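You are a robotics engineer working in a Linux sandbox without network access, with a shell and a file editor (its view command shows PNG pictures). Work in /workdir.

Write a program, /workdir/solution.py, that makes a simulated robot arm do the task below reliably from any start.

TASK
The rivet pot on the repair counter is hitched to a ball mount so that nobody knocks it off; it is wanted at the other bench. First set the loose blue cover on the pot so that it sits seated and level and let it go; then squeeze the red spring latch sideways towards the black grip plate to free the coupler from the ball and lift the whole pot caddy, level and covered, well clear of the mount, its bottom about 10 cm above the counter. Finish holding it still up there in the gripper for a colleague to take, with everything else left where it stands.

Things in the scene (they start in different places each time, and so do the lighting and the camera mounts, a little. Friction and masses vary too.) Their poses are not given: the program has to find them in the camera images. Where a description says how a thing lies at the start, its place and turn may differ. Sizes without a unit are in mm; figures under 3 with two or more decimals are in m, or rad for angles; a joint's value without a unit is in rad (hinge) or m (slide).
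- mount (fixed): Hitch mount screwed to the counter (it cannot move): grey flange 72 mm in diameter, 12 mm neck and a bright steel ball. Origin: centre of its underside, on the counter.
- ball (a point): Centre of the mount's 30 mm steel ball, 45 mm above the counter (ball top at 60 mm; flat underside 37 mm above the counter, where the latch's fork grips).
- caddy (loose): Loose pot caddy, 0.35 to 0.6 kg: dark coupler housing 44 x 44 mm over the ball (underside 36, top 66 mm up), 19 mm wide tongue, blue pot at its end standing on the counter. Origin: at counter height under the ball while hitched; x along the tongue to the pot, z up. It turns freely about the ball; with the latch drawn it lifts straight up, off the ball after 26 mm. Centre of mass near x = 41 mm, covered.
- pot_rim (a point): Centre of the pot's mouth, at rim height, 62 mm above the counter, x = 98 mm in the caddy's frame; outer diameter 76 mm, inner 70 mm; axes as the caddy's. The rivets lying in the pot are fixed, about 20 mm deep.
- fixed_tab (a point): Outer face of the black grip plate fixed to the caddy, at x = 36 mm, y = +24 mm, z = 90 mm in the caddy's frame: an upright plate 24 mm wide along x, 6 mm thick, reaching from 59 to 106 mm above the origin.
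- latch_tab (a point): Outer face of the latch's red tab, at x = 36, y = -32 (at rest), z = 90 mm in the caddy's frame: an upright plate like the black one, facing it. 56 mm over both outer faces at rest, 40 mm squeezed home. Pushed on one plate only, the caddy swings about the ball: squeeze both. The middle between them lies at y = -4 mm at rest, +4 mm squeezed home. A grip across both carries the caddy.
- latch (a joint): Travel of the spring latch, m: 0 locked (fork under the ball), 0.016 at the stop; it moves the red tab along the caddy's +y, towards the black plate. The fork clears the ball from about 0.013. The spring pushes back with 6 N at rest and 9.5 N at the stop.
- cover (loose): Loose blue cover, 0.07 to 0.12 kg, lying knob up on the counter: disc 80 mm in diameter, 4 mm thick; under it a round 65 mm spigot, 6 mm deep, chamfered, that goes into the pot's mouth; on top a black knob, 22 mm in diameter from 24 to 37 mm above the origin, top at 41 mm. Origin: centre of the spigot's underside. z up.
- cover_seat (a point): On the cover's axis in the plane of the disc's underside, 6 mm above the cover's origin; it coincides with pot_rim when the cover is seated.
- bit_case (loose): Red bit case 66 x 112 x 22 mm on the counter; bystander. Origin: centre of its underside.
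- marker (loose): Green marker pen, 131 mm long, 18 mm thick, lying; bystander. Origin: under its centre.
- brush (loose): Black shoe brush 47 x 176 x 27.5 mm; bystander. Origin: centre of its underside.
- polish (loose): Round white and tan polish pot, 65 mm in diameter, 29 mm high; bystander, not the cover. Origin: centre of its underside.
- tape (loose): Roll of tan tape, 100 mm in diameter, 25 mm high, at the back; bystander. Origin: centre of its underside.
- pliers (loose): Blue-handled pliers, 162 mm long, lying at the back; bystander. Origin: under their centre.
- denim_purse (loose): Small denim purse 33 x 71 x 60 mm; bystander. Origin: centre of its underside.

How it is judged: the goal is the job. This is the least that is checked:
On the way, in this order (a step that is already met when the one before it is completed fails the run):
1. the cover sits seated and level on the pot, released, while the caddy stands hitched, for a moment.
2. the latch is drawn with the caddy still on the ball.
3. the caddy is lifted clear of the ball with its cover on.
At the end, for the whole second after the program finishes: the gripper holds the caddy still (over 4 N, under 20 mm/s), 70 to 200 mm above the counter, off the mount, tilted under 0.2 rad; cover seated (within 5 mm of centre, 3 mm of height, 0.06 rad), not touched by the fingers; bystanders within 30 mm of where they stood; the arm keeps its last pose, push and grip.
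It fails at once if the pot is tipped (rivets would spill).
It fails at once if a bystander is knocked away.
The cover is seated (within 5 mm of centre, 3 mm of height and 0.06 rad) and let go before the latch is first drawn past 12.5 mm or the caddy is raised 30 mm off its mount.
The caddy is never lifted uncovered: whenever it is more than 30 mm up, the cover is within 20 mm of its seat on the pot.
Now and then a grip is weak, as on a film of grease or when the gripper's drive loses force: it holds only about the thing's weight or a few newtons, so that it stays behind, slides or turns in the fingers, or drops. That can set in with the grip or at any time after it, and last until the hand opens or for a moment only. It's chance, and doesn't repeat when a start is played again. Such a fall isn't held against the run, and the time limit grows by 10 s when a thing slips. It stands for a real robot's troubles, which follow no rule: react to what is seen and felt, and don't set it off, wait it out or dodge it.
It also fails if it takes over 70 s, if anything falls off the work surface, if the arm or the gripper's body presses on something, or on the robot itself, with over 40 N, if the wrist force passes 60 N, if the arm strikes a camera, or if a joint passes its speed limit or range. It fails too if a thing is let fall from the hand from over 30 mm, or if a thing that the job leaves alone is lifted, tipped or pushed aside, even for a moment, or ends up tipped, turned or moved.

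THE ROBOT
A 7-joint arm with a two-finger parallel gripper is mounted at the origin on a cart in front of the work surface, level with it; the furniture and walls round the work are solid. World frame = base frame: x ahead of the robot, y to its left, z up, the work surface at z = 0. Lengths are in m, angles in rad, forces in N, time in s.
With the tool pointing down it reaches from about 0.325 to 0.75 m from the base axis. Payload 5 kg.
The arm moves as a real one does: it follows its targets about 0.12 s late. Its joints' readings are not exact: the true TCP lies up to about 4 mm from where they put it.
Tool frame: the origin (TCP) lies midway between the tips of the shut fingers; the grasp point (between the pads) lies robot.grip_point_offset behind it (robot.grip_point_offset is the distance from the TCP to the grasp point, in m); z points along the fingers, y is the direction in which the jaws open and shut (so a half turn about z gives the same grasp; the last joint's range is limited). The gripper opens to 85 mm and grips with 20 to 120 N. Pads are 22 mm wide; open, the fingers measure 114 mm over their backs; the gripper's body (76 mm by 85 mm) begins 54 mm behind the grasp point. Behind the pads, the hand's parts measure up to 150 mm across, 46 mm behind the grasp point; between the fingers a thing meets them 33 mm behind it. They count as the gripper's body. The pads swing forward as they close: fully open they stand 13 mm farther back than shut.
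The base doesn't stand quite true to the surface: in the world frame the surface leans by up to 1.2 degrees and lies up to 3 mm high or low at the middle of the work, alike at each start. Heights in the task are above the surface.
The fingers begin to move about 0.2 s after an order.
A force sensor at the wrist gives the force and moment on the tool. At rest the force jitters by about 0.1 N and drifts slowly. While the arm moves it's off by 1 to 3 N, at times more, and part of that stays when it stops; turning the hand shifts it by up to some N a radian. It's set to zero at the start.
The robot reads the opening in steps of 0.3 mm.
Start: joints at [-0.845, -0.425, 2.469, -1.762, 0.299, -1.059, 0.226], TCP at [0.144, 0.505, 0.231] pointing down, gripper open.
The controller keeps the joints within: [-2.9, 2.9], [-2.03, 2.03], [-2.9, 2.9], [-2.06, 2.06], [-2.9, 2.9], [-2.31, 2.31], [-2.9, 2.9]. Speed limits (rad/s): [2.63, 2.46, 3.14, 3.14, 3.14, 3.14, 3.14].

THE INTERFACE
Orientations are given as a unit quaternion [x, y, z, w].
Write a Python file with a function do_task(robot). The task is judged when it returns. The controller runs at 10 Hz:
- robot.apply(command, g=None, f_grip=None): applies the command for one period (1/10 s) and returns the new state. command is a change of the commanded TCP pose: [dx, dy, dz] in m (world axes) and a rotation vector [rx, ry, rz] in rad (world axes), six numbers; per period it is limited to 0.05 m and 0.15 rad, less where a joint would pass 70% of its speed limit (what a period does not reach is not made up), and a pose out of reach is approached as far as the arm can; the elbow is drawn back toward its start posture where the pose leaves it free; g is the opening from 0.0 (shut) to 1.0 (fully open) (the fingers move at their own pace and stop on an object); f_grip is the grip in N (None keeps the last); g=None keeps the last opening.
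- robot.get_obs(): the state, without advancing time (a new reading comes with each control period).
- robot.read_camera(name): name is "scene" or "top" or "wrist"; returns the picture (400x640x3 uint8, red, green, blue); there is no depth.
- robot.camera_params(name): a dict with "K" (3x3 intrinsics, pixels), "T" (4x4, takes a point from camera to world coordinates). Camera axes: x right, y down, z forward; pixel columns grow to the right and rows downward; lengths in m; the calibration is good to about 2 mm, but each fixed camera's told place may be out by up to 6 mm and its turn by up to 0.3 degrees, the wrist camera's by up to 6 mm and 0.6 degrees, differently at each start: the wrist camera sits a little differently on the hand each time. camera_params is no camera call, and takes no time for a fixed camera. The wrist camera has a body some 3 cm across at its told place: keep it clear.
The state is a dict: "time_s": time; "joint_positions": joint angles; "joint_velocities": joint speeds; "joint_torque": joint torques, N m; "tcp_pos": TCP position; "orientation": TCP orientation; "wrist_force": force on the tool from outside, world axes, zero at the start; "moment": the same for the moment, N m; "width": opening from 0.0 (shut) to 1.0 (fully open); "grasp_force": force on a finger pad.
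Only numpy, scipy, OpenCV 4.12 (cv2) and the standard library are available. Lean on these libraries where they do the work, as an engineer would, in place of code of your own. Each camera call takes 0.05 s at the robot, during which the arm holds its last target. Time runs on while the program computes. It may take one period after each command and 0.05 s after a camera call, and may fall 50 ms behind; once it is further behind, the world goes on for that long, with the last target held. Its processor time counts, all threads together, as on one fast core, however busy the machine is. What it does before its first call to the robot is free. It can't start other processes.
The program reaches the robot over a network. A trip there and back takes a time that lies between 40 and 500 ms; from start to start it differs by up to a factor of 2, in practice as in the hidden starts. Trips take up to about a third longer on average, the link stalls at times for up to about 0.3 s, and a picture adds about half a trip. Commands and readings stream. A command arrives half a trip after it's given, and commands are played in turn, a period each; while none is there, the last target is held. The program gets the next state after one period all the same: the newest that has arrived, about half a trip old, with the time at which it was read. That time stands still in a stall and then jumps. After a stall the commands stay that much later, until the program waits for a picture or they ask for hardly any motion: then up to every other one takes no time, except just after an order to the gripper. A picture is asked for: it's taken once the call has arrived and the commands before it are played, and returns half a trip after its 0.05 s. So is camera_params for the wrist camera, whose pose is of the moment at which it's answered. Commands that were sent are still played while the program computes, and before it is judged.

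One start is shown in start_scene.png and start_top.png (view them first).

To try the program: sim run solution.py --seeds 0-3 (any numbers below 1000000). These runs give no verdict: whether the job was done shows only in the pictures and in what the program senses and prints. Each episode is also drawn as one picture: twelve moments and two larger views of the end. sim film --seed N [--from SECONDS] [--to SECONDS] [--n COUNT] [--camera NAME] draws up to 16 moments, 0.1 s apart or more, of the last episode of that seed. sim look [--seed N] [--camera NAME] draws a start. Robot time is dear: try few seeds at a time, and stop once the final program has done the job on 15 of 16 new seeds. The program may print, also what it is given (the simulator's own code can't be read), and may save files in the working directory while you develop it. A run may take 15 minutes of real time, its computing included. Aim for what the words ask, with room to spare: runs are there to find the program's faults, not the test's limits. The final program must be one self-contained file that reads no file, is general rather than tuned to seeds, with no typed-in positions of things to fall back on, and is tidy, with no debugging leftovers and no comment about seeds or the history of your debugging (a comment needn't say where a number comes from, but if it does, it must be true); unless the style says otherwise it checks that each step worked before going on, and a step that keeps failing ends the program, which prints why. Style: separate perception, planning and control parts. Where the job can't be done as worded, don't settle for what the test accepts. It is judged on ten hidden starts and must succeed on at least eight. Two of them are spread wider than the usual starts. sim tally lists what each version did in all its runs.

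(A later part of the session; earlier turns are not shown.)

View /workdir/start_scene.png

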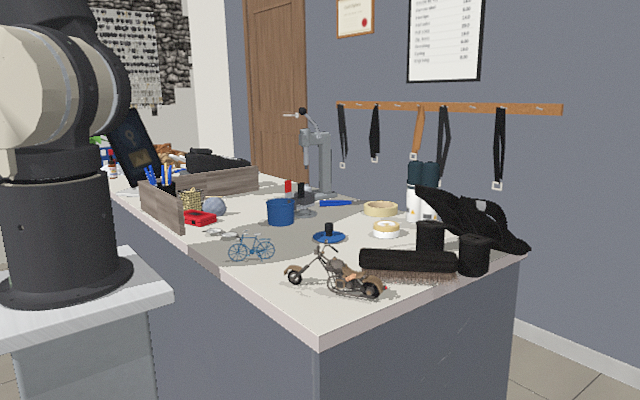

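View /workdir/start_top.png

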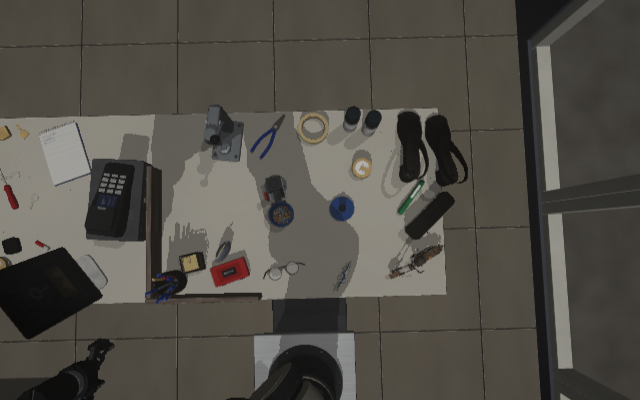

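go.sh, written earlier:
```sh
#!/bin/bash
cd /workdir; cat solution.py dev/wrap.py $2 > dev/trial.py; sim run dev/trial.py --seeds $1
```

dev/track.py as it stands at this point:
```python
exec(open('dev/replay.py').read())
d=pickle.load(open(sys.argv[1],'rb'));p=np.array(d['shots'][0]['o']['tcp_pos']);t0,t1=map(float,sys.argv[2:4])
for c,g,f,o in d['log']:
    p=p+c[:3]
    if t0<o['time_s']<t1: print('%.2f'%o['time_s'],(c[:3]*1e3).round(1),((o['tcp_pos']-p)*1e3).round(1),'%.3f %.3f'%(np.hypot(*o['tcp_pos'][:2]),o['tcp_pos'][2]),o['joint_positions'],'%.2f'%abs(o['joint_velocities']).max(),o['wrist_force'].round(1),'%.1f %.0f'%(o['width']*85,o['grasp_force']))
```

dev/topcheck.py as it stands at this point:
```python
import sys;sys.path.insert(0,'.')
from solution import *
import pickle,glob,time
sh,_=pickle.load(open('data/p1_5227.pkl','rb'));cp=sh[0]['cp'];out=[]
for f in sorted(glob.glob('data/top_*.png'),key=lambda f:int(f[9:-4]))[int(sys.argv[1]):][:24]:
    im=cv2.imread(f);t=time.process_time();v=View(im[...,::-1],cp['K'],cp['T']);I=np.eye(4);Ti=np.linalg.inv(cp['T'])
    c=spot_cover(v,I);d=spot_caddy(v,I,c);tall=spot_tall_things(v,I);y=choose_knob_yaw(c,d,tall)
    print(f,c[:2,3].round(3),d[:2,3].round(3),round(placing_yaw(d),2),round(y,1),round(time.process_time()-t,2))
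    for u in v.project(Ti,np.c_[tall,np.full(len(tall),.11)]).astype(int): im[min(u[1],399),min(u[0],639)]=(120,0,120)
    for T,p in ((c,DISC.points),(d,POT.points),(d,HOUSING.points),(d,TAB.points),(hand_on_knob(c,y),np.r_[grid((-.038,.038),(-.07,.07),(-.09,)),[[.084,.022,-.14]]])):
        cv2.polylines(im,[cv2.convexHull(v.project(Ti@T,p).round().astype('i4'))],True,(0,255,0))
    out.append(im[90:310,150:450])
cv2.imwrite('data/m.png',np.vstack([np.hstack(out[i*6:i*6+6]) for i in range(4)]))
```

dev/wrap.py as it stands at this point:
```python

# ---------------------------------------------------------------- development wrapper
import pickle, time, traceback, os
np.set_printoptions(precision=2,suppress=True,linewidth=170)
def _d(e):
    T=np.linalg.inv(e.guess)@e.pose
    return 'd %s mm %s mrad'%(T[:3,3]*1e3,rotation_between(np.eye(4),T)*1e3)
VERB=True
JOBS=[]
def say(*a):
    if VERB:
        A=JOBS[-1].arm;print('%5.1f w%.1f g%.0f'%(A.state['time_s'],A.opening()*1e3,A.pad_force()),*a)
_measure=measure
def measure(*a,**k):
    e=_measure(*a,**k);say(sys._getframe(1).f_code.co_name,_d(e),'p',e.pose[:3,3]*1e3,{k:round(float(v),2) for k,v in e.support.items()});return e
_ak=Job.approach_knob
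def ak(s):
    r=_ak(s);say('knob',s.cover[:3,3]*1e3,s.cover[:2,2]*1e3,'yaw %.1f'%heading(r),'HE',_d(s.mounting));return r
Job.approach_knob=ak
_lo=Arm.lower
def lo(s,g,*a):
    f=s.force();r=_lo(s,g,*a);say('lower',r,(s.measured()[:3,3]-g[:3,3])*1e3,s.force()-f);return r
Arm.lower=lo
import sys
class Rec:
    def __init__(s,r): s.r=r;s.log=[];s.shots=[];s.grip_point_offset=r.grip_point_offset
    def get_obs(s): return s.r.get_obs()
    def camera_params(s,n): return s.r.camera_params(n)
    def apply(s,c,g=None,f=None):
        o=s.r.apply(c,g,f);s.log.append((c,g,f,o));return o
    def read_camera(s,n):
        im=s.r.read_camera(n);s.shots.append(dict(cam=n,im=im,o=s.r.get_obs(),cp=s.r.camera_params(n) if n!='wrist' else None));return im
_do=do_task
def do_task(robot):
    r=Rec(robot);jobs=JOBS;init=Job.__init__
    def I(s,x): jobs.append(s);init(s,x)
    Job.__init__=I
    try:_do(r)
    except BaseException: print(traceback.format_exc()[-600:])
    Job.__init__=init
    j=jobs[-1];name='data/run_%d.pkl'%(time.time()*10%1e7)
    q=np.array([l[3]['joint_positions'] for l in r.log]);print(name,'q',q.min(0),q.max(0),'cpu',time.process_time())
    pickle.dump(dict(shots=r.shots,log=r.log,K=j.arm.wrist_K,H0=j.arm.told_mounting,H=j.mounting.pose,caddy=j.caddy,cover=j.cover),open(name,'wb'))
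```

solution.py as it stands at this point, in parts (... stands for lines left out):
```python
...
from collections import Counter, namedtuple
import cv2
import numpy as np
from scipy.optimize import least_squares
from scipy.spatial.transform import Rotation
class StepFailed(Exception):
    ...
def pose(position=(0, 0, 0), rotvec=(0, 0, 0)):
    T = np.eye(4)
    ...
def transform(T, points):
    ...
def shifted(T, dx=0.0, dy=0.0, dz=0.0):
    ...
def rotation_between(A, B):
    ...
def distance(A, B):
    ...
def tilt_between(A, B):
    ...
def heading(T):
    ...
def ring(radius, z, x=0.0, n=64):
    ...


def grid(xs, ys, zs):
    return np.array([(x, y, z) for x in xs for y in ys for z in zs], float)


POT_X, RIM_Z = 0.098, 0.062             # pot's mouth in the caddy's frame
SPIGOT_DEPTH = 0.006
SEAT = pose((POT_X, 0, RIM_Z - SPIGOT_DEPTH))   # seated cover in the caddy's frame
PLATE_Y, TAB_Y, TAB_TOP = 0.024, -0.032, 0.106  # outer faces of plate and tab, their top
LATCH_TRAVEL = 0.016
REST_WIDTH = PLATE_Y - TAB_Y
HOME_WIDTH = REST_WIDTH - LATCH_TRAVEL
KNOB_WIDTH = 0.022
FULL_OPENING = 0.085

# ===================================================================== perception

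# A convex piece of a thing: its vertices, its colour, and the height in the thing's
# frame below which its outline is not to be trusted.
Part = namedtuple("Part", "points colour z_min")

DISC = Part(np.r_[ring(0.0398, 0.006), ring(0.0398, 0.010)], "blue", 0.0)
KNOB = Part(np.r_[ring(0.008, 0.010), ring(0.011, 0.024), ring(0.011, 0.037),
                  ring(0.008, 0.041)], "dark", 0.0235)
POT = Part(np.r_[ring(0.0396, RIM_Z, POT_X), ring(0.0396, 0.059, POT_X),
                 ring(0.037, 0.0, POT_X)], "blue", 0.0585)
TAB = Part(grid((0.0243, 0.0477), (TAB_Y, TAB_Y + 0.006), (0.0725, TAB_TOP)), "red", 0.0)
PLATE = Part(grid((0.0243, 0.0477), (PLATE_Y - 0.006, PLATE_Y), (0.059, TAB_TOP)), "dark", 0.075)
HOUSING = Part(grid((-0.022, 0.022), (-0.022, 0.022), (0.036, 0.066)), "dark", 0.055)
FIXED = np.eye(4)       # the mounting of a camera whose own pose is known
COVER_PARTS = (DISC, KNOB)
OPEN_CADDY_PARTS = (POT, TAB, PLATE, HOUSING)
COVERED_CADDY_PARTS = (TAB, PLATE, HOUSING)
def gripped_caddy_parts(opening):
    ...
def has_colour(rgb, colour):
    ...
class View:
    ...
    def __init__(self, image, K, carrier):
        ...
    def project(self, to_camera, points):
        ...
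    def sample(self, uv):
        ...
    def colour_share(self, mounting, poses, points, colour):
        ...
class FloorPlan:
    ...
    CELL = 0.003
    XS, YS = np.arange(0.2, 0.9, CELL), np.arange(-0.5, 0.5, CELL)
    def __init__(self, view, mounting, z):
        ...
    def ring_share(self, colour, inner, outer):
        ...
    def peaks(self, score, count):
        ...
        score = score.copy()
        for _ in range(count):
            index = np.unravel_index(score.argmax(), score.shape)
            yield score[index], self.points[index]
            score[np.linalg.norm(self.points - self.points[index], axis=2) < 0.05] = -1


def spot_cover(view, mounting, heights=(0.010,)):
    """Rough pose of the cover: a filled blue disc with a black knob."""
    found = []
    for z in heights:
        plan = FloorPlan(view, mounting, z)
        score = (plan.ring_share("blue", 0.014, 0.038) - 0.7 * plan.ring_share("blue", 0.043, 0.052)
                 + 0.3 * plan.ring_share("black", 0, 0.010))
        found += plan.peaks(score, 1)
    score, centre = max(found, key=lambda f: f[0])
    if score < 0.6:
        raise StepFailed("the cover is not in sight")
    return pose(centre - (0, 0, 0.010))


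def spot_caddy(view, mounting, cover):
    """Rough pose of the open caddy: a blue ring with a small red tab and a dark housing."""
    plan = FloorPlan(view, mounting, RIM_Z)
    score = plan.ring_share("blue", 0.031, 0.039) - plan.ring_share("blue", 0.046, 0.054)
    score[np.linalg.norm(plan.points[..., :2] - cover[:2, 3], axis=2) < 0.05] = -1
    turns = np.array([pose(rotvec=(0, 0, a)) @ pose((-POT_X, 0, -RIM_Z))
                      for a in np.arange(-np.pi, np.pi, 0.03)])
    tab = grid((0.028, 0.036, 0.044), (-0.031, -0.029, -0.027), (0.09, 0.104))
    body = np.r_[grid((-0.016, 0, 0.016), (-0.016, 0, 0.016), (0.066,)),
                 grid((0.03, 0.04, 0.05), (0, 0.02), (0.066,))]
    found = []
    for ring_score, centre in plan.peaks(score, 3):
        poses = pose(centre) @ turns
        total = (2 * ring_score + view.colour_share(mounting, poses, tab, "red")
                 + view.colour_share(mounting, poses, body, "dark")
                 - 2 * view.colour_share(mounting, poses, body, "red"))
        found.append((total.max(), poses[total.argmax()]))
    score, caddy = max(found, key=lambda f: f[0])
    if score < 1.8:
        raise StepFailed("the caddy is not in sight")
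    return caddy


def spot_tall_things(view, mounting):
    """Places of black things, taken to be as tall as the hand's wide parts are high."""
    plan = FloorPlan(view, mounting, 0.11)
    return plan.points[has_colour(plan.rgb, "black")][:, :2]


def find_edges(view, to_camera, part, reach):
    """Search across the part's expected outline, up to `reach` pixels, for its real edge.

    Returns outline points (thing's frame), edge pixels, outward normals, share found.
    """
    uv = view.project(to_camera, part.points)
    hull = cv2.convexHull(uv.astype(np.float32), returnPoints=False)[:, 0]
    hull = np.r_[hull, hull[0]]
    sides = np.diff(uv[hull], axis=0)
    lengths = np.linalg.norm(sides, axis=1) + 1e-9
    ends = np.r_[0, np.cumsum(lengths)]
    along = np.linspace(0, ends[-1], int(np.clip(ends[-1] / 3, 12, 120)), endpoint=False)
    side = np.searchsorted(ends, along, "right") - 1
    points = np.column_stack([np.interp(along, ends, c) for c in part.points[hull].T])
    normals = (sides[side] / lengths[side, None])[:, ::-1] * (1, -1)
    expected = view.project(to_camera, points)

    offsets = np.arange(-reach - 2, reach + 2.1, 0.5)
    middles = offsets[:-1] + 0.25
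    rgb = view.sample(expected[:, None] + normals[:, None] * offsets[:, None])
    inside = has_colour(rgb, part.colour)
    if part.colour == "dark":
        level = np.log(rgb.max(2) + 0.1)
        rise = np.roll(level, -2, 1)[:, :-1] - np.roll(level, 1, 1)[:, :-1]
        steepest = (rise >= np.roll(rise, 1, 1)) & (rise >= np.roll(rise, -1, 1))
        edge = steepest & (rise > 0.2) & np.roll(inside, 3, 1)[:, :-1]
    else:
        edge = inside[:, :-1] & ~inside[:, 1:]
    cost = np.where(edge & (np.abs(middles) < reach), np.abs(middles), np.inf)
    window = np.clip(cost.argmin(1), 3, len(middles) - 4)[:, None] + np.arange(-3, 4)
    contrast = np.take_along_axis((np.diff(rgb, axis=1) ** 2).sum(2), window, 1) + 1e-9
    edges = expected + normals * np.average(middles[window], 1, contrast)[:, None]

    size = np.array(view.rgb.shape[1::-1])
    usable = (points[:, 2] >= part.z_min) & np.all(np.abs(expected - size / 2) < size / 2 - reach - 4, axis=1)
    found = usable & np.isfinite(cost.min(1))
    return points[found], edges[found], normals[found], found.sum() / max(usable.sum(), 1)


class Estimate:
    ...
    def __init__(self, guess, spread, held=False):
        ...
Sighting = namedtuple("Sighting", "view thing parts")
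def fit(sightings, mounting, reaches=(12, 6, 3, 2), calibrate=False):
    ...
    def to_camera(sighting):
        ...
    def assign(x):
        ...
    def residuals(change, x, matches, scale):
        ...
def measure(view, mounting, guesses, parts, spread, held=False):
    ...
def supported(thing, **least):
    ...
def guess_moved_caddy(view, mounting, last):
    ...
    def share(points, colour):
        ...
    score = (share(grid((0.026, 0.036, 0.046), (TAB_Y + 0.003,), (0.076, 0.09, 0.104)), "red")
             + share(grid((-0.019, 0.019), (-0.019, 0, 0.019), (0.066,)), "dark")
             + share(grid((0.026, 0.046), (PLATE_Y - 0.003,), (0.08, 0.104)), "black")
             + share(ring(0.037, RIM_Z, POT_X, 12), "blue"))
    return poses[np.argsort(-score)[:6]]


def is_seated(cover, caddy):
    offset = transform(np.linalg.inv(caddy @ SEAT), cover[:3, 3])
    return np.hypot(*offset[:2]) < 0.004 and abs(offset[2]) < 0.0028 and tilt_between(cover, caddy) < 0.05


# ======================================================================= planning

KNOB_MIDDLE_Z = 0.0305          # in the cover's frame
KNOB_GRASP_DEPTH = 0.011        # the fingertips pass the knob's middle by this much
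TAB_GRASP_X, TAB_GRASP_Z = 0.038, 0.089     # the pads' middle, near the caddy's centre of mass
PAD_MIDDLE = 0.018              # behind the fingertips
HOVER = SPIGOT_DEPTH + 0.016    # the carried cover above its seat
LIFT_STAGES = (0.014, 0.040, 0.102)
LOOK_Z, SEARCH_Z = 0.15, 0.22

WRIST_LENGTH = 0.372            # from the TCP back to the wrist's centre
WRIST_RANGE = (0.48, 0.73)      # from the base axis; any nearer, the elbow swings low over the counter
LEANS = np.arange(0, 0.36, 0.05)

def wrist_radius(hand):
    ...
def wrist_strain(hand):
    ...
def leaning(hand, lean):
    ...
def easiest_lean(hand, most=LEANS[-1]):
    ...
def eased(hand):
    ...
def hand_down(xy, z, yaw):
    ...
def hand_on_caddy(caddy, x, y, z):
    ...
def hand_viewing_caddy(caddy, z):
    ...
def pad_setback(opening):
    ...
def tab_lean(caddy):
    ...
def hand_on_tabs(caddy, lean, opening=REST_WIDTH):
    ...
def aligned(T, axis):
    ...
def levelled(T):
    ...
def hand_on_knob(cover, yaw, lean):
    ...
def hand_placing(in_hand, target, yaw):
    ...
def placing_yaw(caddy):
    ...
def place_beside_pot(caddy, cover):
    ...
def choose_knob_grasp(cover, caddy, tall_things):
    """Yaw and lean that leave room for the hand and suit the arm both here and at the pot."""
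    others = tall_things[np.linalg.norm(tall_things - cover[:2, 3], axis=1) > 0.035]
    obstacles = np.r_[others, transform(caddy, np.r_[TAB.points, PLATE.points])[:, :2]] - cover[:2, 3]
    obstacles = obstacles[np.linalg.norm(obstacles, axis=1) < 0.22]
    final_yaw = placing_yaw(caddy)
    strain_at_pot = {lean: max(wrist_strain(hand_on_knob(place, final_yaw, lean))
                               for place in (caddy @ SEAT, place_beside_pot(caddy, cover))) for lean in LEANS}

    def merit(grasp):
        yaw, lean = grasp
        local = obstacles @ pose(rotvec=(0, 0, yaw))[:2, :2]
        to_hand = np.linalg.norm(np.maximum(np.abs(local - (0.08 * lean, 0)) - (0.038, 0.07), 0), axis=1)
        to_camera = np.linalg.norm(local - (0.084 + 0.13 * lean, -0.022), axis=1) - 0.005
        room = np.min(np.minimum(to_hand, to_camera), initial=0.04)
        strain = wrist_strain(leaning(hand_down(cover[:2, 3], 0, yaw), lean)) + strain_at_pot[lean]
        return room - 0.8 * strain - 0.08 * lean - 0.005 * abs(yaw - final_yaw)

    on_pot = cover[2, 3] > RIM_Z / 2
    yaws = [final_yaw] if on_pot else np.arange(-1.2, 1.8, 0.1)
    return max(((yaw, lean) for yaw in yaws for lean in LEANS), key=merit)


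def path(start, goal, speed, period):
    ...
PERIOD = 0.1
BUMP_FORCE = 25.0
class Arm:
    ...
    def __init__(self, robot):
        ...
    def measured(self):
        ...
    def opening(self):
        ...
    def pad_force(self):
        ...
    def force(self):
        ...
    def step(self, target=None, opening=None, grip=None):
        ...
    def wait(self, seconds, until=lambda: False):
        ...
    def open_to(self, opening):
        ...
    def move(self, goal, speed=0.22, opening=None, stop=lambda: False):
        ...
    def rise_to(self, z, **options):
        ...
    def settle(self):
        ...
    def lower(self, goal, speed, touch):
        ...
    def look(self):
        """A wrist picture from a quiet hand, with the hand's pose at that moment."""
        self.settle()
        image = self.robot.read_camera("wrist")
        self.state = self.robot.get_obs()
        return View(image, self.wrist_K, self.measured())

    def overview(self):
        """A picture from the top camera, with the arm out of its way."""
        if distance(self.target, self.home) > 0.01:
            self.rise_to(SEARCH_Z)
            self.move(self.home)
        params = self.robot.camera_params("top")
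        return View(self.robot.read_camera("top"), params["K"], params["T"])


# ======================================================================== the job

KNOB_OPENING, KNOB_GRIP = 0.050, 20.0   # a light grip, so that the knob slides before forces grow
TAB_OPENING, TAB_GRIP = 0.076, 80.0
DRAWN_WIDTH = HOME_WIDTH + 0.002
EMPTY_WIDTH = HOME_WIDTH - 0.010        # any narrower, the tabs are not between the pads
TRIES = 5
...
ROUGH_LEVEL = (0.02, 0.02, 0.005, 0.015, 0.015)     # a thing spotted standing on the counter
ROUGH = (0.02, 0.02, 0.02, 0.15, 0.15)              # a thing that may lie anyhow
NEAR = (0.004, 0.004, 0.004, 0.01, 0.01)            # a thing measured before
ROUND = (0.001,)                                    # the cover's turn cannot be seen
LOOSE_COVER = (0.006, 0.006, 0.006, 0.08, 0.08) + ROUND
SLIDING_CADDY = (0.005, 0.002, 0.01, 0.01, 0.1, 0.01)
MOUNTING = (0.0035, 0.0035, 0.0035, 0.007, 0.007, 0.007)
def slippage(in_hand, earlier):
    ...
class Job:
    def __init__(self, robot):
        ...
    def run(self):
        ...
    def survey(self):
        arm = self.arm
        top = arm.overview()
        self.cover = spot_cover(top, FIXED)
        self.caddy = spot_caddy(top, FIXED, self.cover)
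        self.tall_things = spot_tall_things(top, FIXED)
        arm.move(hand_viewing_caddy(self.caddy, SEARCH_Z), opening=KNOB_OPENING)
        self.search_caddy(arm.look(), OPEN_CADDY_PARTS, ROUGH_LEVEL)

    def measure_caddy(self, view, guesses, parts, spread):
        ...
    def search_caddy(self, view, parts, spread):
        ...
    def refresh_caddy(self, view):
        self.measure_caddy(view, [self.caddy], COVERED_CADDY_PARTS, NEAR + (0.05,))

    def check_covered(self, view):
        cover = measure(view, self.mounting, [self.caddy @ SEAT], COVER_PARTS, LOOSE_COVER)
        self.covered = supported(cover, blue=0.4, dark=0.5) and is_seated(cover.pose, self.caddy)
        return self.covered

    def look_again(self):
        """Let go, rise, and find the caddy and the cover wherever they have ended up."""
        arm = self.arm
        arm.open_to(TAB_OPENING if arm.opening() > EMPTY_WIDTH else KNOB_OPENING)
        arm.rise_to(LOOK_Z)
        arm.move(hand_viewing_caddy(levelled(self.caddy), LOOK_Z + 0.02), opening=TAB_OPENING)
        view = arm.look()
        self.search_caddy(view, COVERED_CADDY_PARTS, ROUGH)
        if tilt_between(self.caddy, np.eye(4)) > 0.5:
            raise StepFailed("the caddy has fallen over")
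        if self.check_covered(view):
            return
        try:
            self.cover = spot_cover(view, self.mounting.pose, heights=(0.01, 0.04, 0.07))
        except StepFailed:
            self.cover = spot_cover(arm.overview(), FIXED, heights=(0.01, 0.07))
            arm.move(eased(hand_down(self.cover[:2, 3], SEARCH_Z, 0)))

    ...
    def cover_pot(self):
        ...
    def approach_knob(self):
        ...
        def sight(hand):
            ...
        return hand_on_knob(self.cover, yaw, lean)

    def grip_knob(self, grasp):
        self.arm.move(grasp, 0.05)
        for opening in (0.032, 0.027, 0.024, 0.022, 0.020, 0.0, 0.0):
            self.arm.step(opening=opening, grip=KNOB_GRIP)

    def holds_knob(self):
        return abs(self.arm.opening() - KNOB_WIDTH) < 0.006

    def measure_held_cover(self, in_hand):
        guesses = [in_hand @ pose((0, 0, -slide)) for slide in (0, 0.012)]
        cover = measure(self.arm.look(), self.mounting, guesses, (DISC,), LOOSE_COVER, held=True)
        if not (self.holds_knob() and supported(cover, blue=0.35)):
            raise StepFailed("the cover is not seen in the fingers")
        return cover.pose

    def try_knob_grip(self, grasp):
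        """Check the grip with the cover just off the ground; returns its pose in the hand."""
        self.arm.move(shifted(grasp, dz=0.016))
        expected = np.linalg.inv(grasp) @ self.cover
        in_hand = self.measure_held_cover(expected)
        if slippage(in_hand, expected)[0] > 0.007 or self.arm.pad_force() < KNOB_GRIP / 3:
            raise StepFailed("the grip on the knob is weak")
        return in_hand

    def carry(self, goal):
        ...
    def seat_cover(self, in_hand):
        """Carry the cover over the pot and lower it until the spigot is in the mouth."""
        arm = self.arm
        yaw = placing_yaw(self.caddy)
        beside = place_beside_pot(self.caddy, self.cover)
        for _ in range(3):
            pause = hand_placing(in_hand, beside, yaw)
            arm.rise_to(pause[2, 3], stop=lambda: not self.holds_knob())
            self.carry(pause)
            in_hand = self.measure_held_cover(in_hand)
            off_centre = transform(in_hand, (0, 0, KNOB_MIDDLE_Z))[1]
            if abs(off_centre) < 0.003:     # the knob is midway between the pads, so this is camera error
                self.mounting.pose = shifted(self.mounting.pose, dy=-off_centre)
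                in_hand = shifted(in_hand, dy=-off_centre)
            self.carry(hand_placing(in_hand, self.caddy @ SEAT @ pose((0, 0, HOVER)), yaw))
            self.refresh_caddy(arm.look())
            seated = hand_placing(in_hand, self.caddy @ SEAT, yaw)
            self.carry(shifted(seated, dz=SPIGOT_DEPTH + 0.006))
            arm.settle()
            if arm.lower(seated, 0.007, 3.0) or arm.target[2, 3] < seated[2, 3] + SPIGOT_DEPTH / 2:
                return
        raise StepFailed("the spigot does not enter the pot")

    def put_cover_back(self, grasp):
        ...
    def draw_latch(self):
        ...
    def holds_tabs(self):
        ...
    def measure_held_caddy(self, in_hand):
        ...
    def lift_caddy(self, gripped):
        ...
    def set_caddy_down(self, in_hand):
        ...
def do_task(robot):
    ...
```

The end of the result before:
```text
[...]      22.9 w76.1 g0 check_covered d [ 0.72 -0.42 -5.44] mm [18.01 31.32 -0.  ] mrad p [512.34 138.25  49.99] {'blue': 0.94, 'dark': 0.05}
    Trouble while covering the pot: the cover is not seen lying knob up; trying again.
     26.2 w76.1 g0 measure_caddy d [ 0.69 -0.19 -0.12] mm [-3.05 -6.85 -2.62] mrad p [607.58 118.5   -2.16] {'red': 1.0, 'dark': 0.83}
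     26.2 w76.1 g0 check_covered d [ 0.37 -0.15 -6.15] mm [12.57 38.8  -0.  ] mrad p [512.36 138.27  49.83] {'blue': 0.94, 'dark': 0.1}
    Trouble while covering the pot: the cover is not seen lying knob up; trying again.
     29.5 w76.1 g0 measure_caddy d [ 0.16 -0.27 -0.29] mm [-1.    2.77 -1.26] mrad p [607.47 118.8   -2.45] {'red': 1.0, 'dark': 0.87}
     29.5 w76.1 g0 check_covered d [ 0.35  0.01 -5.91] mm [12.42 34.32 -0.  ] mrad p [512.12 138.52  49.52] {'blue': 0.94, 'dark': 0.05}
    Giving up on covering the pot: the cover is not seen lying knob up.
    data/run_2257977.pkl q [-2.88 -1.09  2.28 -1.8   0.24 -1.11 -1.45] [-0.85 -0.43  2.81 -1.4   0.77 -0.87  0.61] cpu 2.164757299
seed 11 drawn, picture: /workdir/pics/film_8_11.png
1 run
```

```bash
cd /workdir; sim film --seed 11 --from 10 --to 14.5 --n 4 --camera scene; python3 - <<'E'
exec(open('dev/replay.py').read())
d=load('data/run_2257977.pkl');s=d['shots'][0];v=View(s['im'],s['cp']['K'],s['cp']['T']);c=spot_cover(v,FIXED);tall=spot_tall_things(v,FIXED)
im=cv2.resize(s['im'][...,::-1],None,fx=4,fy=4,interpolation=cv2.INTER_CUBIC);Ti=np.linalg.inv(v.carrier)
for u in (v.project(Ti,np.c_[tall,np.full(len(tall),.11)])*4+1.5).astype(int): cv2.circle(im,tuple(map(int,u)),1,(255,0,255))
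cv2.polylines(im,[cv2.convexHull((4*v.project(Ti@hand_on_knob(c,-.1,0),grid((-.038,.038),(-.07,.07),(-.09,)))).round().astype('i4'))],True,(0,255,0))
cv2.imwrite('data/m.png',np.hstack([im[400:1200,1200:1900],np.vstack([d['ims'][3][...,::-1],d['ims'][4][...,::-1]])]))
E
```

View /workdir/data/m.png

View /workdir/pics/part_2_11.png

```text
picture: /workdir/pics/part_2_11.png
```

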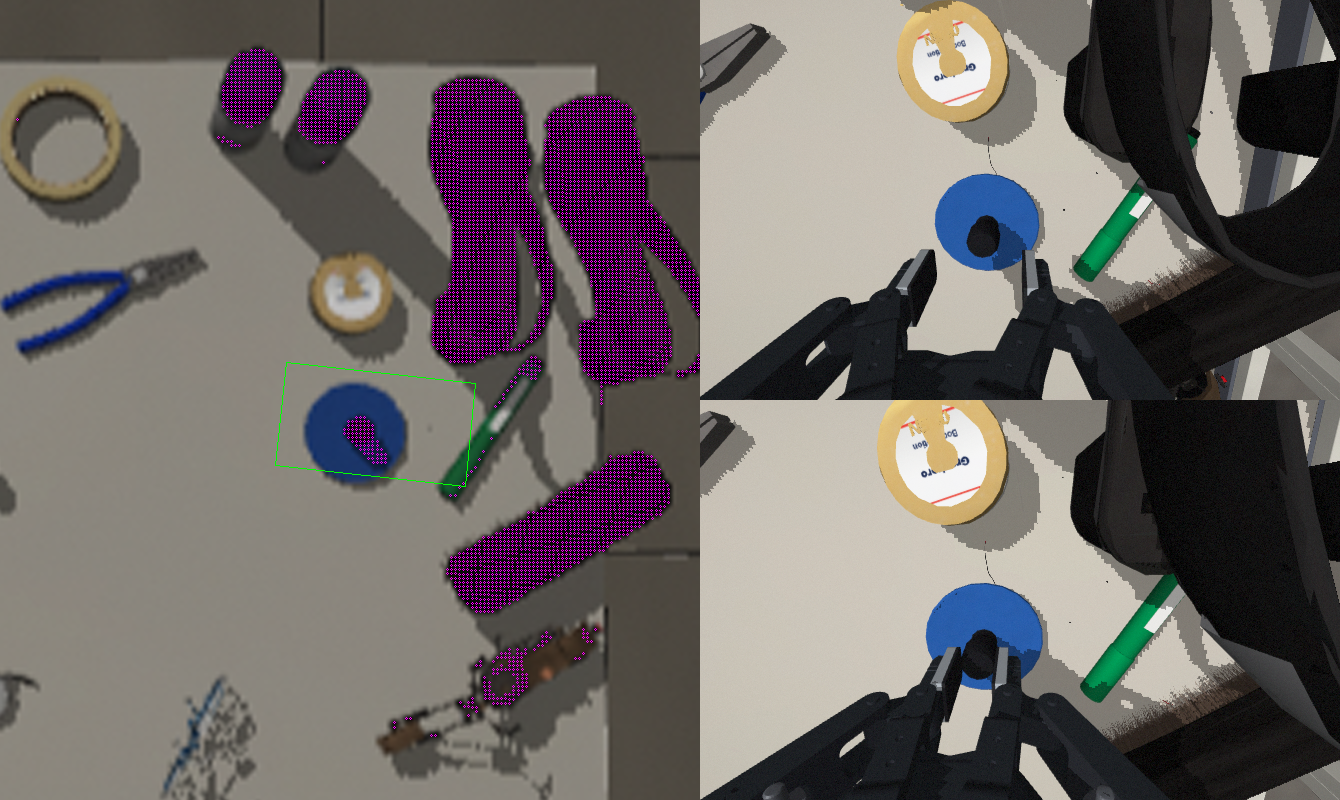

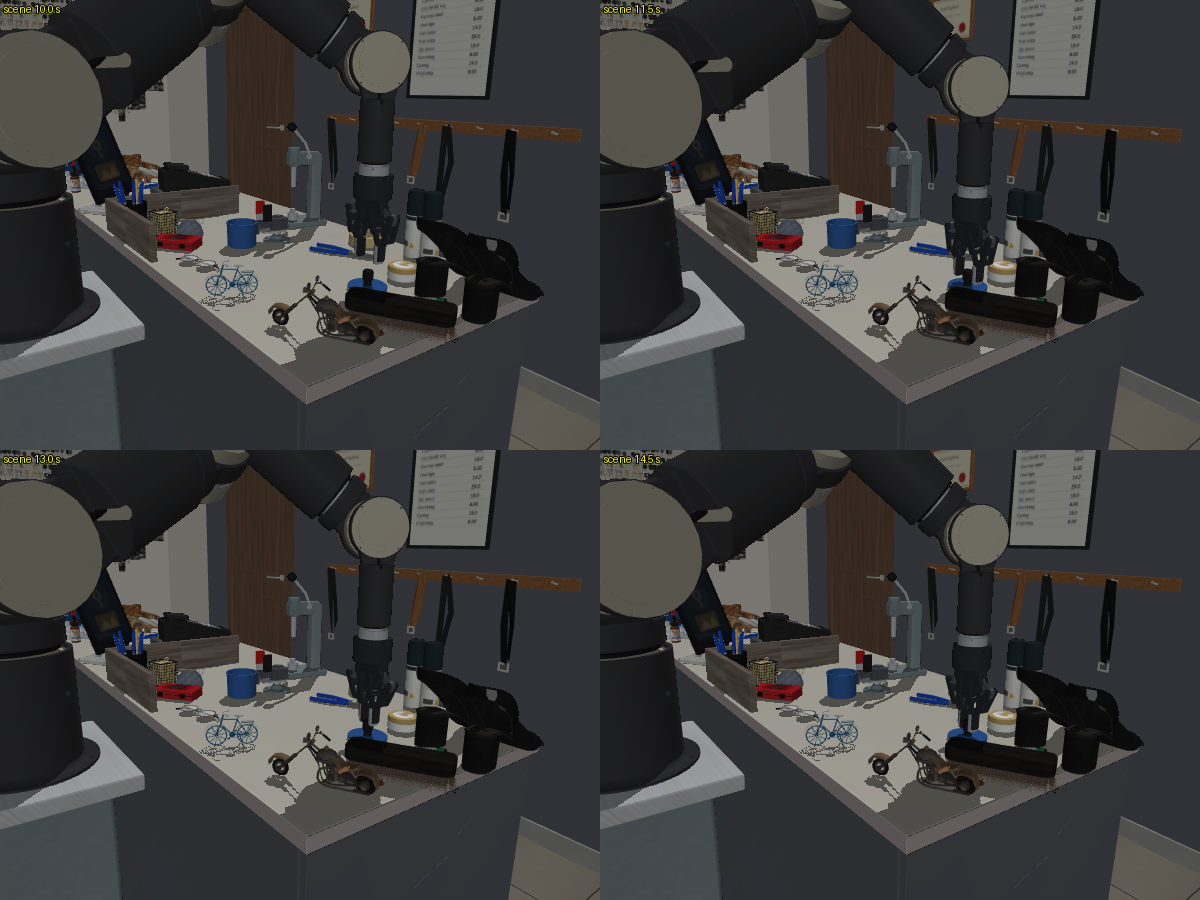

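```bash
cd /workdir; python3 - <<'E'
s=open('solution.py').read()
def between(a,b,new):
    global s
    i=s.index(a);j=s.index(b,i);s=s[:i]+new+s[j:]
def rep(a,b):
    global s
    assert s.count(a)==1,a
    s=s.replace(a,b)
between('def spot_cover(','def spot_caddy','''def cover_candidates(view, mounting, heights):
    """Rough poses of filled blue discs with a black middle, the most cover-like first."""
    found = []
    for z in heights:
        plan = FloorPlan(view, mounting, z)
        score = (plan.ring_share("blue", 0.014, 0.038) - 0.7 * plan.ring_share("blue", 0.043, 0.052)
                 + 0.3 * plan.ring_share("black", 0, 0.010))
        found += plan.peaks(score, 2)
    found.sort(key=lambda f: -f[0])
    return [pose(centre - (0, 0, DISC_TOP)) for score, centre in found if score > 0.5]


def spot_cover(top):
    candidates = cover_candidates(top, FIXED, (DISC_TOP,))
    if not candidates:
        raise StepFailed("the cover is not in sight")
    return candidates[0]


''')
rep('''def spot_caddy(view, mounting, cover):''','''def spot_caddy(top, cover):''')
i=s.index('def spot_caddy');j=s.index('def spot_tall_things')
s=s[:i]+s[i:j].replace('FloorPlan(view, mounting','FloorPlan(top, FIXED').replace('view.colour_share(mounting','top.colour_share(FIXED')+s[j:]
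between('def spot_tall_things','def find_edges','''def spot_tall_things(top, side):
    """Places (x, y) where both fixed cameras see something dark at the height of the hand's body."""
    places = []
    for z in (0.08, 0.11, 0.14):
        above, beside = FloorPlan(top, FIXED, z), FloorPlan(side, FIXED, z)
        from_side = cv2.dilate(has_colour(beside.rgb, "black").astype(np.uint8), np.ones((9, 9))) > 0
        places.append(above.points[has_colour(above.rgb, "black") & from_side])
    return np.unique(np.concatenate(places)[:, :2], axis=0)


''')
rep("SPIGOT_DEPTH = 0.006\n","SPIGOT_DEPTH, DISC_TOP = 0.006, 0.010     # in the cover's frame\n")
rep("ring(0.0398, 0.006), ring(0.0398, 0.010)","ring(0.0398, SPIGOT_DEPTH), ring(0.0398, DISC_TOP)")
rep("ring(0.008, 0.010)","ring(0.008, DISC_TOP)")
rep('''def is_seated(''','''def guess_fallen_cover(view, mounting):
    """Likely poses of a cover that lies on the counter, on the pot or against something."""
    places = cover_candidates(view, mounting, (DISC_TOP, 0.04, 0.07))[:4]
    tilts = [(0, 0, 0), (0.3, 0, 0), (-0.3, 0, 0), (0, 0.3, 0), (0, -0.3, 0)]
    return [place @ pose(rotvec=tilt) for tilt in tilts for place in places]


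def is_seated(''')
rep('''    others = tall_things[np.linalg.norm(tall_things - cover[:2, 3], axis=1) > 0.035]''','''    others = tall_things[np.linalg.norm(tall_things - cover[:2, 3], axis=1) > 0.048]''')
between('''        to_hand = np''','''        strain = wrist''','''        to_hand = np.max(np.abs(local - (0.08 * lean, 0)) - (0.038, 0.07), axis=1)
        to_camera = np.linalg.norm(local - (0.084 + 0.13 * lean, -0.022), axis=1) - 0.015
        room = np.min(np.minimum(to_hand, to_camera), initial=0.035)
''')
between('    def overview(self):','# ======================================================================== the job','''    def fixed_view(self, camera):
        """A picture from a fixed camera, with the arm out of its way."""
        if distance(self.target, self.home) > 0.01:
            self.rise_to(SEARCH_Z)
            self.move(self.home)
        params = self.robot.camera_params(camera)
        return View(self.robot.read_camera(camera), params["K"], params["T"])


''')
between('        top = arm.overview()','        arm.move(hand_viewing','''        top = arm.fixed_view("top")
        self.cover = spot_cover(top)
        self.caddy = spot_caddy(top, self.cover)
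        self.tall_things = spot_tall_things(top, arm.fixed_view("scene"))
''')
between('    def look_again(self):','    def holds_knob','''    def search_cover(self, view):
        guesses = guess_fallen_cover(view, self.mounting.pose)
        cover = measure(view, self.mounting, guesses, COVER_PARTS, ROUGH + ROUND)
        if cover is None or not supported(cover, blue=0.35, dark=0.6):
            return False
        self.cover = cover.pose
        return True

    def look_again(self):
        """Let go, rise, and find the caddy and the cover wherever they have ended up."""
        arm = self.arm
        arm.open_to(TAB_OPENING if arm.opening() > EMPTY_WIDTH else KNOB_OPENING)
        arm.rise_to(LOOK_Z)
        over_caddy = hand_viewing_caddy(levelled(self.caddy), LOOK_Z + 0.02)
        if distance(arm.target, over_caddy) > 0.18 and not self.covered and self.search_cover(arm.look()):
            return
        arm.move(over_caddy, opening=TAB_OPENING)
        view = arm.look()
        self.search_caddy(view, COVERED_CADDY_PARTS, ROUGH)
        if tilt_between(self.caddy, np.eye(4)) > 0.5:
            raise StepFailed("the caddy has fallen over")
        if self.check_covered(view) or self.search_cover(view):
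            return
        arm.move(eased(hand_down(spot_cover(arm.fixed_view("top"))[:2, 3], SEARCH_Z, 0)))
        if not self.search_cover(arm.look()):
            raise StepFailed("the cover is not seen lying knob up")

    # ---------------------------------------------------------------- the cover

    def cover_pot(self):
        arm = self.arm
        grasp, in_hand = self.pick_cover()
        try:
            self.seat_cover(in_hand)
        except StepFailed:
            if self.holds_knob():
                self.put_cover_back(grasp)
            raise
        arm.open_to(KNOB_OPENING)
        arm.move(hand_viewing_caddy(self.caddy, 0.135), opening=TAB_OPENING)
        view = arm.look()
        self.refresh_caddy(view)
        if not self.check_covered(view):
            raise StepFailed("the cover does not sit level on the pot")

    def sight_cover(self, hands):
        """Measure the cover from several poses of the hand; the first time, calibrate the camera too."""
        cover = Estimate(self.cover, (ROUGH if self.calibrated else ROUGH_LEVEL) + ROUND)
        sightings = []
        for hand in hands:
            self.arm.move(hand(), opening=KNOB_OPENING)
            sightings.append(Sighting(self.arm.look(), cover, COVER_PARTS))
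            fit(sightings[-1:], self.mounting, (24, 12, 6) if not self.calibrated else (8, 6))
            fit(sightings, self.mounting, (5, 2), calibrate=not self.calibrated)
            if not supported(cover, blue=0.35, dark=0.4):
                raise StepFailed("the cover is not seen lying knob up")
            if tilt_between(cover.pose, np.eye(4)) > 0.6:
                raise StepFailed("the cover stands too steep to be gripped")
            self.cover = cover.pose
        self.calibrated = True

    def pick_cover(self):
        """Take the cover by its knob; returns the grasp and the cover's pose in the hand."""
        arm = self.arm
        yaw, lean = choose_knob_grasp(self.cover, self.caddy, self.tall_things)

        def high():
            return leaning(hand_down(self.cover[:2, 3], LOOK_Z, yaw), lean)

        def turned():
            return high() @ pose(rotvec=(0, 0, -1.3 if yaw < 0.5 else 1.3))

        def low():
            return shifted(hand_on_knob(self.cover, yaw, lean), dz=0.04)

        self.sight_cover([high, low] if self.calibrated else [turned, high, low])
        for _ in range(TRIES):
            grasp = hand_on_knob(self.cover, yaw, lean)
            try:
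                return grasp, self.grip_knob(grasp)
            except StepFailed as failure:
                print(f"Taking the cover again: {failure}.")
            if self.holds_knob():
                self.put_cover_back(grasp)
            arm.open_to(KNOB_OPENING)
            self.sight_cover([low])
        raise StepFailed("the knob cannot be held")

    def grip_knob(self, grasp):
        """Close on the knob and check the grip just off the ground."""
        arm = self.arm
        arm.move(grasp, 0.05)
        for opening in (0.032, 0.027, 0.024, 0.022, 0.020, 0.0):
            arm.step(opening=opening, grip=KNOB_GRIP)
        if not arm.wait(1.2, lambda: self.holds_knob() and arm.pad_force() > KNOB_GRIP / 2):
            raise StepFailed("the grip on the knob is weak")
        arm.move(shifted(grasp, dz=0.016))
        expected = np.linalg.inv(grasp) @ self.cover
        in_hand = self.measure_held_cover(expected)
        if slippage(in_hand, expected)[0] > 0.006 or arm.pad_force() < KNOB_GRIP / 2:
            raise StepFailed("the knob slides in the fingers")
        return in_hand

''')
between('    def try_knob_grip','    def carry','')
rep('''            seated = hand_placing(in_hand, self.caddy @ SEAT, yaw)
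            self.carry(shifted(seated, dz=SPIGOT_DEPTH + 0.006))
            arm.settle()
            if arm.lower(seated, 0.007, 3.0) or arm.target[2, 3] < seated[2, 3] + SPIGOT_DEPTH / 2:
''','''            seated = hand_placing(in_hand, self.caddy @ SEAT, yaw)
            self.carry(shifted(seated, dz=SPIGOT_DEPTH + 0.006))
            arm.settle()
            entered = arm.lower(shifted(seated, dz=RELEASE_GAP), 0.007, 3.0)
            if entered or arm.target[2, 3] < seated[2, 3] + SPIGOT_DEPTH / 2:
''')
rep('''LIFT_STAGES = (''','''RELEASE_GAP = 0.0012            # ... and when it is let go, the spigot being in the mouth
LIFT_STAGES = (''')
open('solution.py','w').write(s)
s=open('dev/wrap.py').read()
between('_ak=Job','_lo=Arm','''_ak=Job.sight_cover
def ak(s,h):
    _ak(s,h);say('knob',s.cover[:3,3]*1e3,s.cover[:2,2]*1e3,'yaw %.1f lean %.2f'%(heading(s.arm.target),np.pi-tilt_between(s.arm.target,np.eye(4))),'HE',_d(s.mounting))
Job.sight_cover=ak
''')
rep("e=_measure(*a,**k);say","e=_measure(*a,**k)\n    if e is None: return e\n    say")
rep("cover=j.cover)","cover=j.cover,tall=j.tall_things)")
open('dev/wrap.py','w').write(s)
E
dev/go.sh 11; dev/go.sh 15;dev/go.sh 25
```

```text
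seed 11: ran (37.14 s, 0.08 s of it while the program computed)
  peaks (forces smoothed over 0.04 s; joint_speed as a share of its limit): {'wrist_N': 9.69, 'joint_speed': 0.5}
  printed:
      3.4 w50.0 g0 measure_caddy d [ 2.29  3.51 -3.51] mm [  8.11  -8.01 -41.11] mrad p [602.79 116.02  -3.51] {'blue': 1.0, 'red': 0.96, 'dark': 0.88}
     10.6 w50.0 g0 knob [ 567.57 -261.36   -3.25] [ 4.88 -0.99] yaw -0.0 lean 0.00 HE d [ 0.68 -4.09 -3.09] mm [ 1.12 -9.18 -3.07] mrad
     13.6 w20.7 g20 measure_held_cover d [-0.21 -0.68 -0.5 ] mm [-6.62 -1.44  0.  ] mrad p [-0.21  0.68 20.  ] {'blue': 0.81}
     17.4 w20.7 g20 measure_held_cover d [ 0.02 -0.08  0.14] mm [ 1.8  -1.89 -0.  ] mrad p [-0.19  0.76 19.86] {'blue': 0.81}
     19.3 w20.7 g20 measure_caddy d [-5.   -3.79  0.51] mm [-8.72 -4.2  -3.31] mrad p [608.46 118.72  -3.07] {'red': 0.96, 'dark': 0.81}
     22.4 w20.7 g20 lower True [-0.01  0.01  0.19] [ 0.45  0.31 -0.19]
     24.6 w76.1 g0 measure_caddy d [ 0.35 -0.53  0.71] mm [-3.81 -2.72  1.59] mrad p [608.24 119.31  -2.36] {'red': 0.97, 'dark': 0.87}
     24.6 w76.1 g0 check_covered d [-0.49 -0.18 -0.22] mm [ 8.41 15.41 -0.  ] mrad p [513.59 139.04  54.86] {'blue': 0.92, 'dark': 1.0}
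     27.5 w76.1 g0 measure_caddy d [ 0.75 -0.3  -1.25] mm [-3.65 -3.35 -5.81] mrad p [607.55 119.76  -3.59] {'red': 0.94, 'dark': 0.9}
     31.8 w36.3 g83 measure_held_caddy d [-1.88  0.2  -1.85] mm [  9.27  31.28 -15.69] mrad p [39.88 -3.8  71.38] {'red': 0.73, 'dark': 0.84}
     33.2 w36.3 g83 measure_held_caddy d [-0.76  0.54  0.89] mm [ 4.13  6.77 -3.08] mrad p [40.61 -3.26 70.46] {'red': 0.73, 'dark': 0.79}
     35.0 w36.3 g83 measure_held_caddy d [-0.08  0.14  0.21] mm [ 1.07 -0.66  0.08] mrad p [40.67 -3.12 70.24] {'red': 0.75, 'dark': 0.78}
     35.8 w36.3 g83 measure_held_caddy d [ 0.21 -0.21 -0.45] mm [-0.9   0.02  0.98] mrad p [40.48 -3.32 70.71] {'red': 0.73, 'dark': 0.82}
    Done: the covered caddy is held above its mount.
    data/run_2259564.pkl q [-2.88 -1.09  2.3  -1.95  0.23 -1.11 -1.55] [-0.85 -0.43  2.82 -1.4   0.85 -0.75  0.58] cpu 1.539110381
seed 11 drawn, picture: /workdir/pics/film_9_11.png
1 run
seed 15: ran (30.22 s, 0.84 s of it while the program computed)
  peaks (forces smoothed over 0.04 s; joint_speed as a share of its limit): {'wrist_N': 1.89, 'joint_speed': 0.32}
  printed:
      3.4 w50.0 g0 measure_caddy d [-1.58 -2.32  4.45] mm [-21.43  -2.84  -2.46] mrad p [584.01  68.07   4.45] {'blue': 1.0, 'red': 0.44, 'dark': 0.85}
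    Trouble while finding the cover and the caddy: the caddy is not where it was expected; trying again.
      9.9 w50.0 g0 measure_caddy d [-0.46 -5.63  2.81] mm [-42.03 -16.3   77.33] mrad p [583.66  71.42   2.81] {'blue': 1.0, 'red': 0.44, 'dark': 0.67}
    Trouble while finding the cover and the caddy: the caddy is not where it was expected; trying again.
     16.2 w50.0 g0 measure_caddy d [-1.46  0.8   4.39] mm [-43.35  -2.52 -44.52] mrad p [584.33  71.03   4.39] {'blue': 1.0, 'red': 0.44, 'dark': 0.75}
    Trouble while finding the cover and the caddy: the caddy is not where it was expected; trying again.
     22.4 w50.0 g0 measure_caddy d [-1.18 -5.38  4.35] mm [-43.09  -3.9   75.26] mrad p [584.32  71.04   4.35] {'blue': 1.0, 'red': 0.4, 'dark': 0.77}
    Trouble while finding the cover and the caddy: the caddy is not where it was expected; trying again.
     28.7 w50.0 g0 measure_caddy d [-1.33 -5.34  4.67] mm [-43.23  -2.18  75.15] mrad p [584.46  70.98   4.67] {'blue': 1.0, 'red': 0.4, 'dark': 0.77}
    Giving up on finding the cover and the caddy: the caddy is not where it was expected.
    data/run_2260483.pkl q [-1.9  -0.51  2.27 -1.82  0.2  -1.06  0.23] [-0.85 -0.37  2.65 -1.76  0.44 -1.02  0.41] cpu 2.736382967
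seed 15 drawn, picture: /workdir/pics/film_10_15.png
1 run
seed 25: ran (63.48 s, 1.08 s of it while the program computed)
  peaks (forces smoothed over 0.04 s; joint_speed as a share of its limit): {'wrist_N': 45.8, 'joint_speed': 0.43}
  printed:
      3.3 w50.0 g0 measure_caddy d [ 1.6  -2.2  -1.11] mm [-7.58 -3.94 13.09] mrad p [639.28 201.49  -1.11] {'blue': 1.0, 'red': 1.0, 'dark': 0.92}
     10.3 w50.0 g0 knob [ 427.3  -209.02    0.09] [ 2.84 -1.  ] yaw 0.3 lean 0.06 HE d [ 3.48 -3.01 -1.01] mm [-4.9   6.02  0.7 ] mrad
     13.2 w20.7 g20 measure_held_cover d [-0.25 -0.24 -0.52] mm [-1.91 -1.41 -0.  ] mrad p [ 1.23  0.16 19.99] {'blue': 0.81}
     17.0 w20.7 g20 measure_held_cover d [ 0.03 -0.01  0.01] mm [-1.15 -0.17 -0.01] mrad p [ 1.25  0.18 19.98] {'blue': 0.76}
     18.9 w20.7 g20 measure_caddy d [-1.54  5.44 -1.01] mm [ 2.5  -5.5  -2.69] mrad p [642.13 196.61  -2.17] {'red': 0.92, 'dark': 0.92}
     21.7 w20.7 g20 lower True [0.04 0.07 0.6 ] [ 0.04 -0.31  0.12]
     23.8 w76.1 g0 measure_caddy d [ 0.23 -0.72 -0.33] mm [ 0.98 -0.33  0.99] mrad p [641.72 197.25  -2.5 ] {'red': 0.95, 'dark': 0.89}
     23.8 w76.1 g0 check_covered d [-0.47  0.44  1.24] mm [ 3.49  9.53 -0.  ] mrad p [547.97 172.48  55.68] {'blue': 0.93, 'dark': 1.0}
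     26.6 w76.1 g0 measure_caddy d [ 0.7  -0.08 -0.1 ] mm [-4.87 -4.6  -3.53] mrad p [641.02 197.16  -2.6 ] {'red': 0.98, 'dark': 0.9}
     30.8 w36.3 g83 measure_held_caddy d [-0.56 -1.16 -4.32] mm [ 0.95 21.33 -8.87] mrad p [38.56 -5.16 73.85] {'red': 0.72, 'dark': 0.72}
     32.1 w36.3 g83 measure_held_caddy d [ 5.82 -3.06  2.19] mm [ -6.73 -21.39  14.4 ] mrad p [32.94 -8.26 81.78] {'red': 0.88, 'dark': 0.53}
     34.8 w36.3 g83 lower True [-0.08 -0.08 -0.03] [-0.03  0.06  0.4 ]
    Trouble while lifting the caddy: the caddy has slid in the fingers; trying again.
     38.4 w76.1 g0 measure_caddy d [ -6.05   3.21 -28.09] mm [ 66.4  240.42  79.93] mrad p [656.77 191.76 -16.65] {'red': 0.94, 'dark': 0.56}
     38.4 w76.1 g0 check_covered d [-4.33 -4.68 16.84] mm [ 40.43 130.35   0.  ] mrad p [547.89 164.48  22.11] {'blue': 0.36, 'dark': 0.29}
     38.4 w76.1 g0 search_cover d [1.21 2.29 0.12] mm [ 66.27 -80.2    0.  ] mrad p [549.21 165.29  60.12] {'blue': 0.95, 'dark': 1.0}
     41.4 w50.0 g0 knob [549.44 164.69  59.69] [-82.64 -62.92] yaw 0.3 lean 0.03 HE d [ 3.4  -3.01 -1.01] mm [-4.9   6.02  0.7 ] mrad
     44.5 w20.7 g20 measure_held_cover d [ 1.18 -0.14 -2.45] mm [-60.22 124.99   0.02] mrad p [ 4.35  0.52 21.68] {'blue': 0.62}
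     47.0 w20.7 g24 lower False [0.85 0.62 2.97] [ 1.61  2.93 12.75]
    Trouble while covering the pot: the hand met something on its way; trying again.
     50.3 w76.1 g0 measure_caddy d [14.43 -1.6  -0.24] mm [ -19.7  -378.02  124.66] mrad p [642.18 198.45  -8.84] {'red': 1.0, 'dark': 0.56}
     50.3 w76.1 g0 check_covered d [-6.42  7.96 24.84] mm [ 142.88 -108.52   -0.  ] mrad p [551.61 167.38  67.42] {'blue': 0.92, 'dark': 0.39}
     50.3 w76.1 g0 search_cover d [53.83 20.62 62.99] mm [-370.39   27.19    0.01] mrad p [550.83 167.08  66.27] {'blue': 0.74, 'dark': 0.74}
    Trouble while covering the pot: the cover is not seen lying knob up; trying again.
     54.1 w76.1 g0 measure_caddy d [1.71 0.11 6.75] mm [-31.36 -60.14 -44.66] mrad p [640.22 197.87  -2.18] {'red': 0.97, 'dark': 0.86}
     54.1 w76.1 g0 check_covered d [-3.3   4.14 13.49] mm [185.38 -41.22   0.  ] mrad p [551.23 167.36  68.28] {'blue': 0.93, 'dark': 0.23}
     54.1 w76.1 g0 search_cover d [47.76  4.14 67.14] mm [-65.51  27.4    0.  ] mrad p [550.76 167.14  67.14] {'blue': 0.81, 'dark': 0.73}
    Trouble while covering the pot: the cover is not seen lying knob up; trying again.
     57.4 w76.1 g0 measure_caddy d [ 0.15 -0.37  0.4 ] mm [-4.25 -2.22  0.99] mrad p [639.98 198.19  -1.78] {'red': 1.0, 'dark': 0.89}
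     57.4 w76.1 g0 check_covered d [-3.37  4.04 13.4 ] mm [194.03 -34.9    0.  ] mrad p [551.29 167.47  68.79] {'blue': 0.94, 'dark': 0.36}
     57.4 w76.1 g0 search_cover d [44.69  4.34 67.39] mm [-63.06  22.81   0.01] mrad p [550.69 167.34  67.39] {'blue': 0.83, 'dark': 0.74}
    Trouble while covering the pot: the cover is not seen lying knob up; trying again.
     60.7 w76.1 g0 measure_caddy d [0.5  0.13 0.3 ] mm [ 0.82 -5.67  0.35] mrad p [639.54 197.92  -1.48] {'red': 0.97, 'dark': 0.91}
     60.7 w76.1 g0 check_covered d [-3.41  3.92 12.41] mm [195.11 -33.15   0.01] mrad p [551.23 167.46  68.63] {'blue': 0.94, 'dark': 0.41}
     60.7 w76.1 g0 search_cover d [26.55  4.27 37.1 ] mm [-65.37  27.71   0.01] mrad p [550.55 167.27  67.1 ] {'blue': 0.81, 'dark': 0.74}
    Giving up on covering the pot: the cover is not seen lying knob up.
    data/run_2261921.pkl q [-2.74 -0.92  2.43 -2.01  0.14 -1.14 -1.59] [-0.85 -0.39  2.83 -1.37  0.6  -0.54  0.23] cpu 3.416977129
seed 25 drawn, picture: /workdir/pics/film_11_25.png
1 run
```

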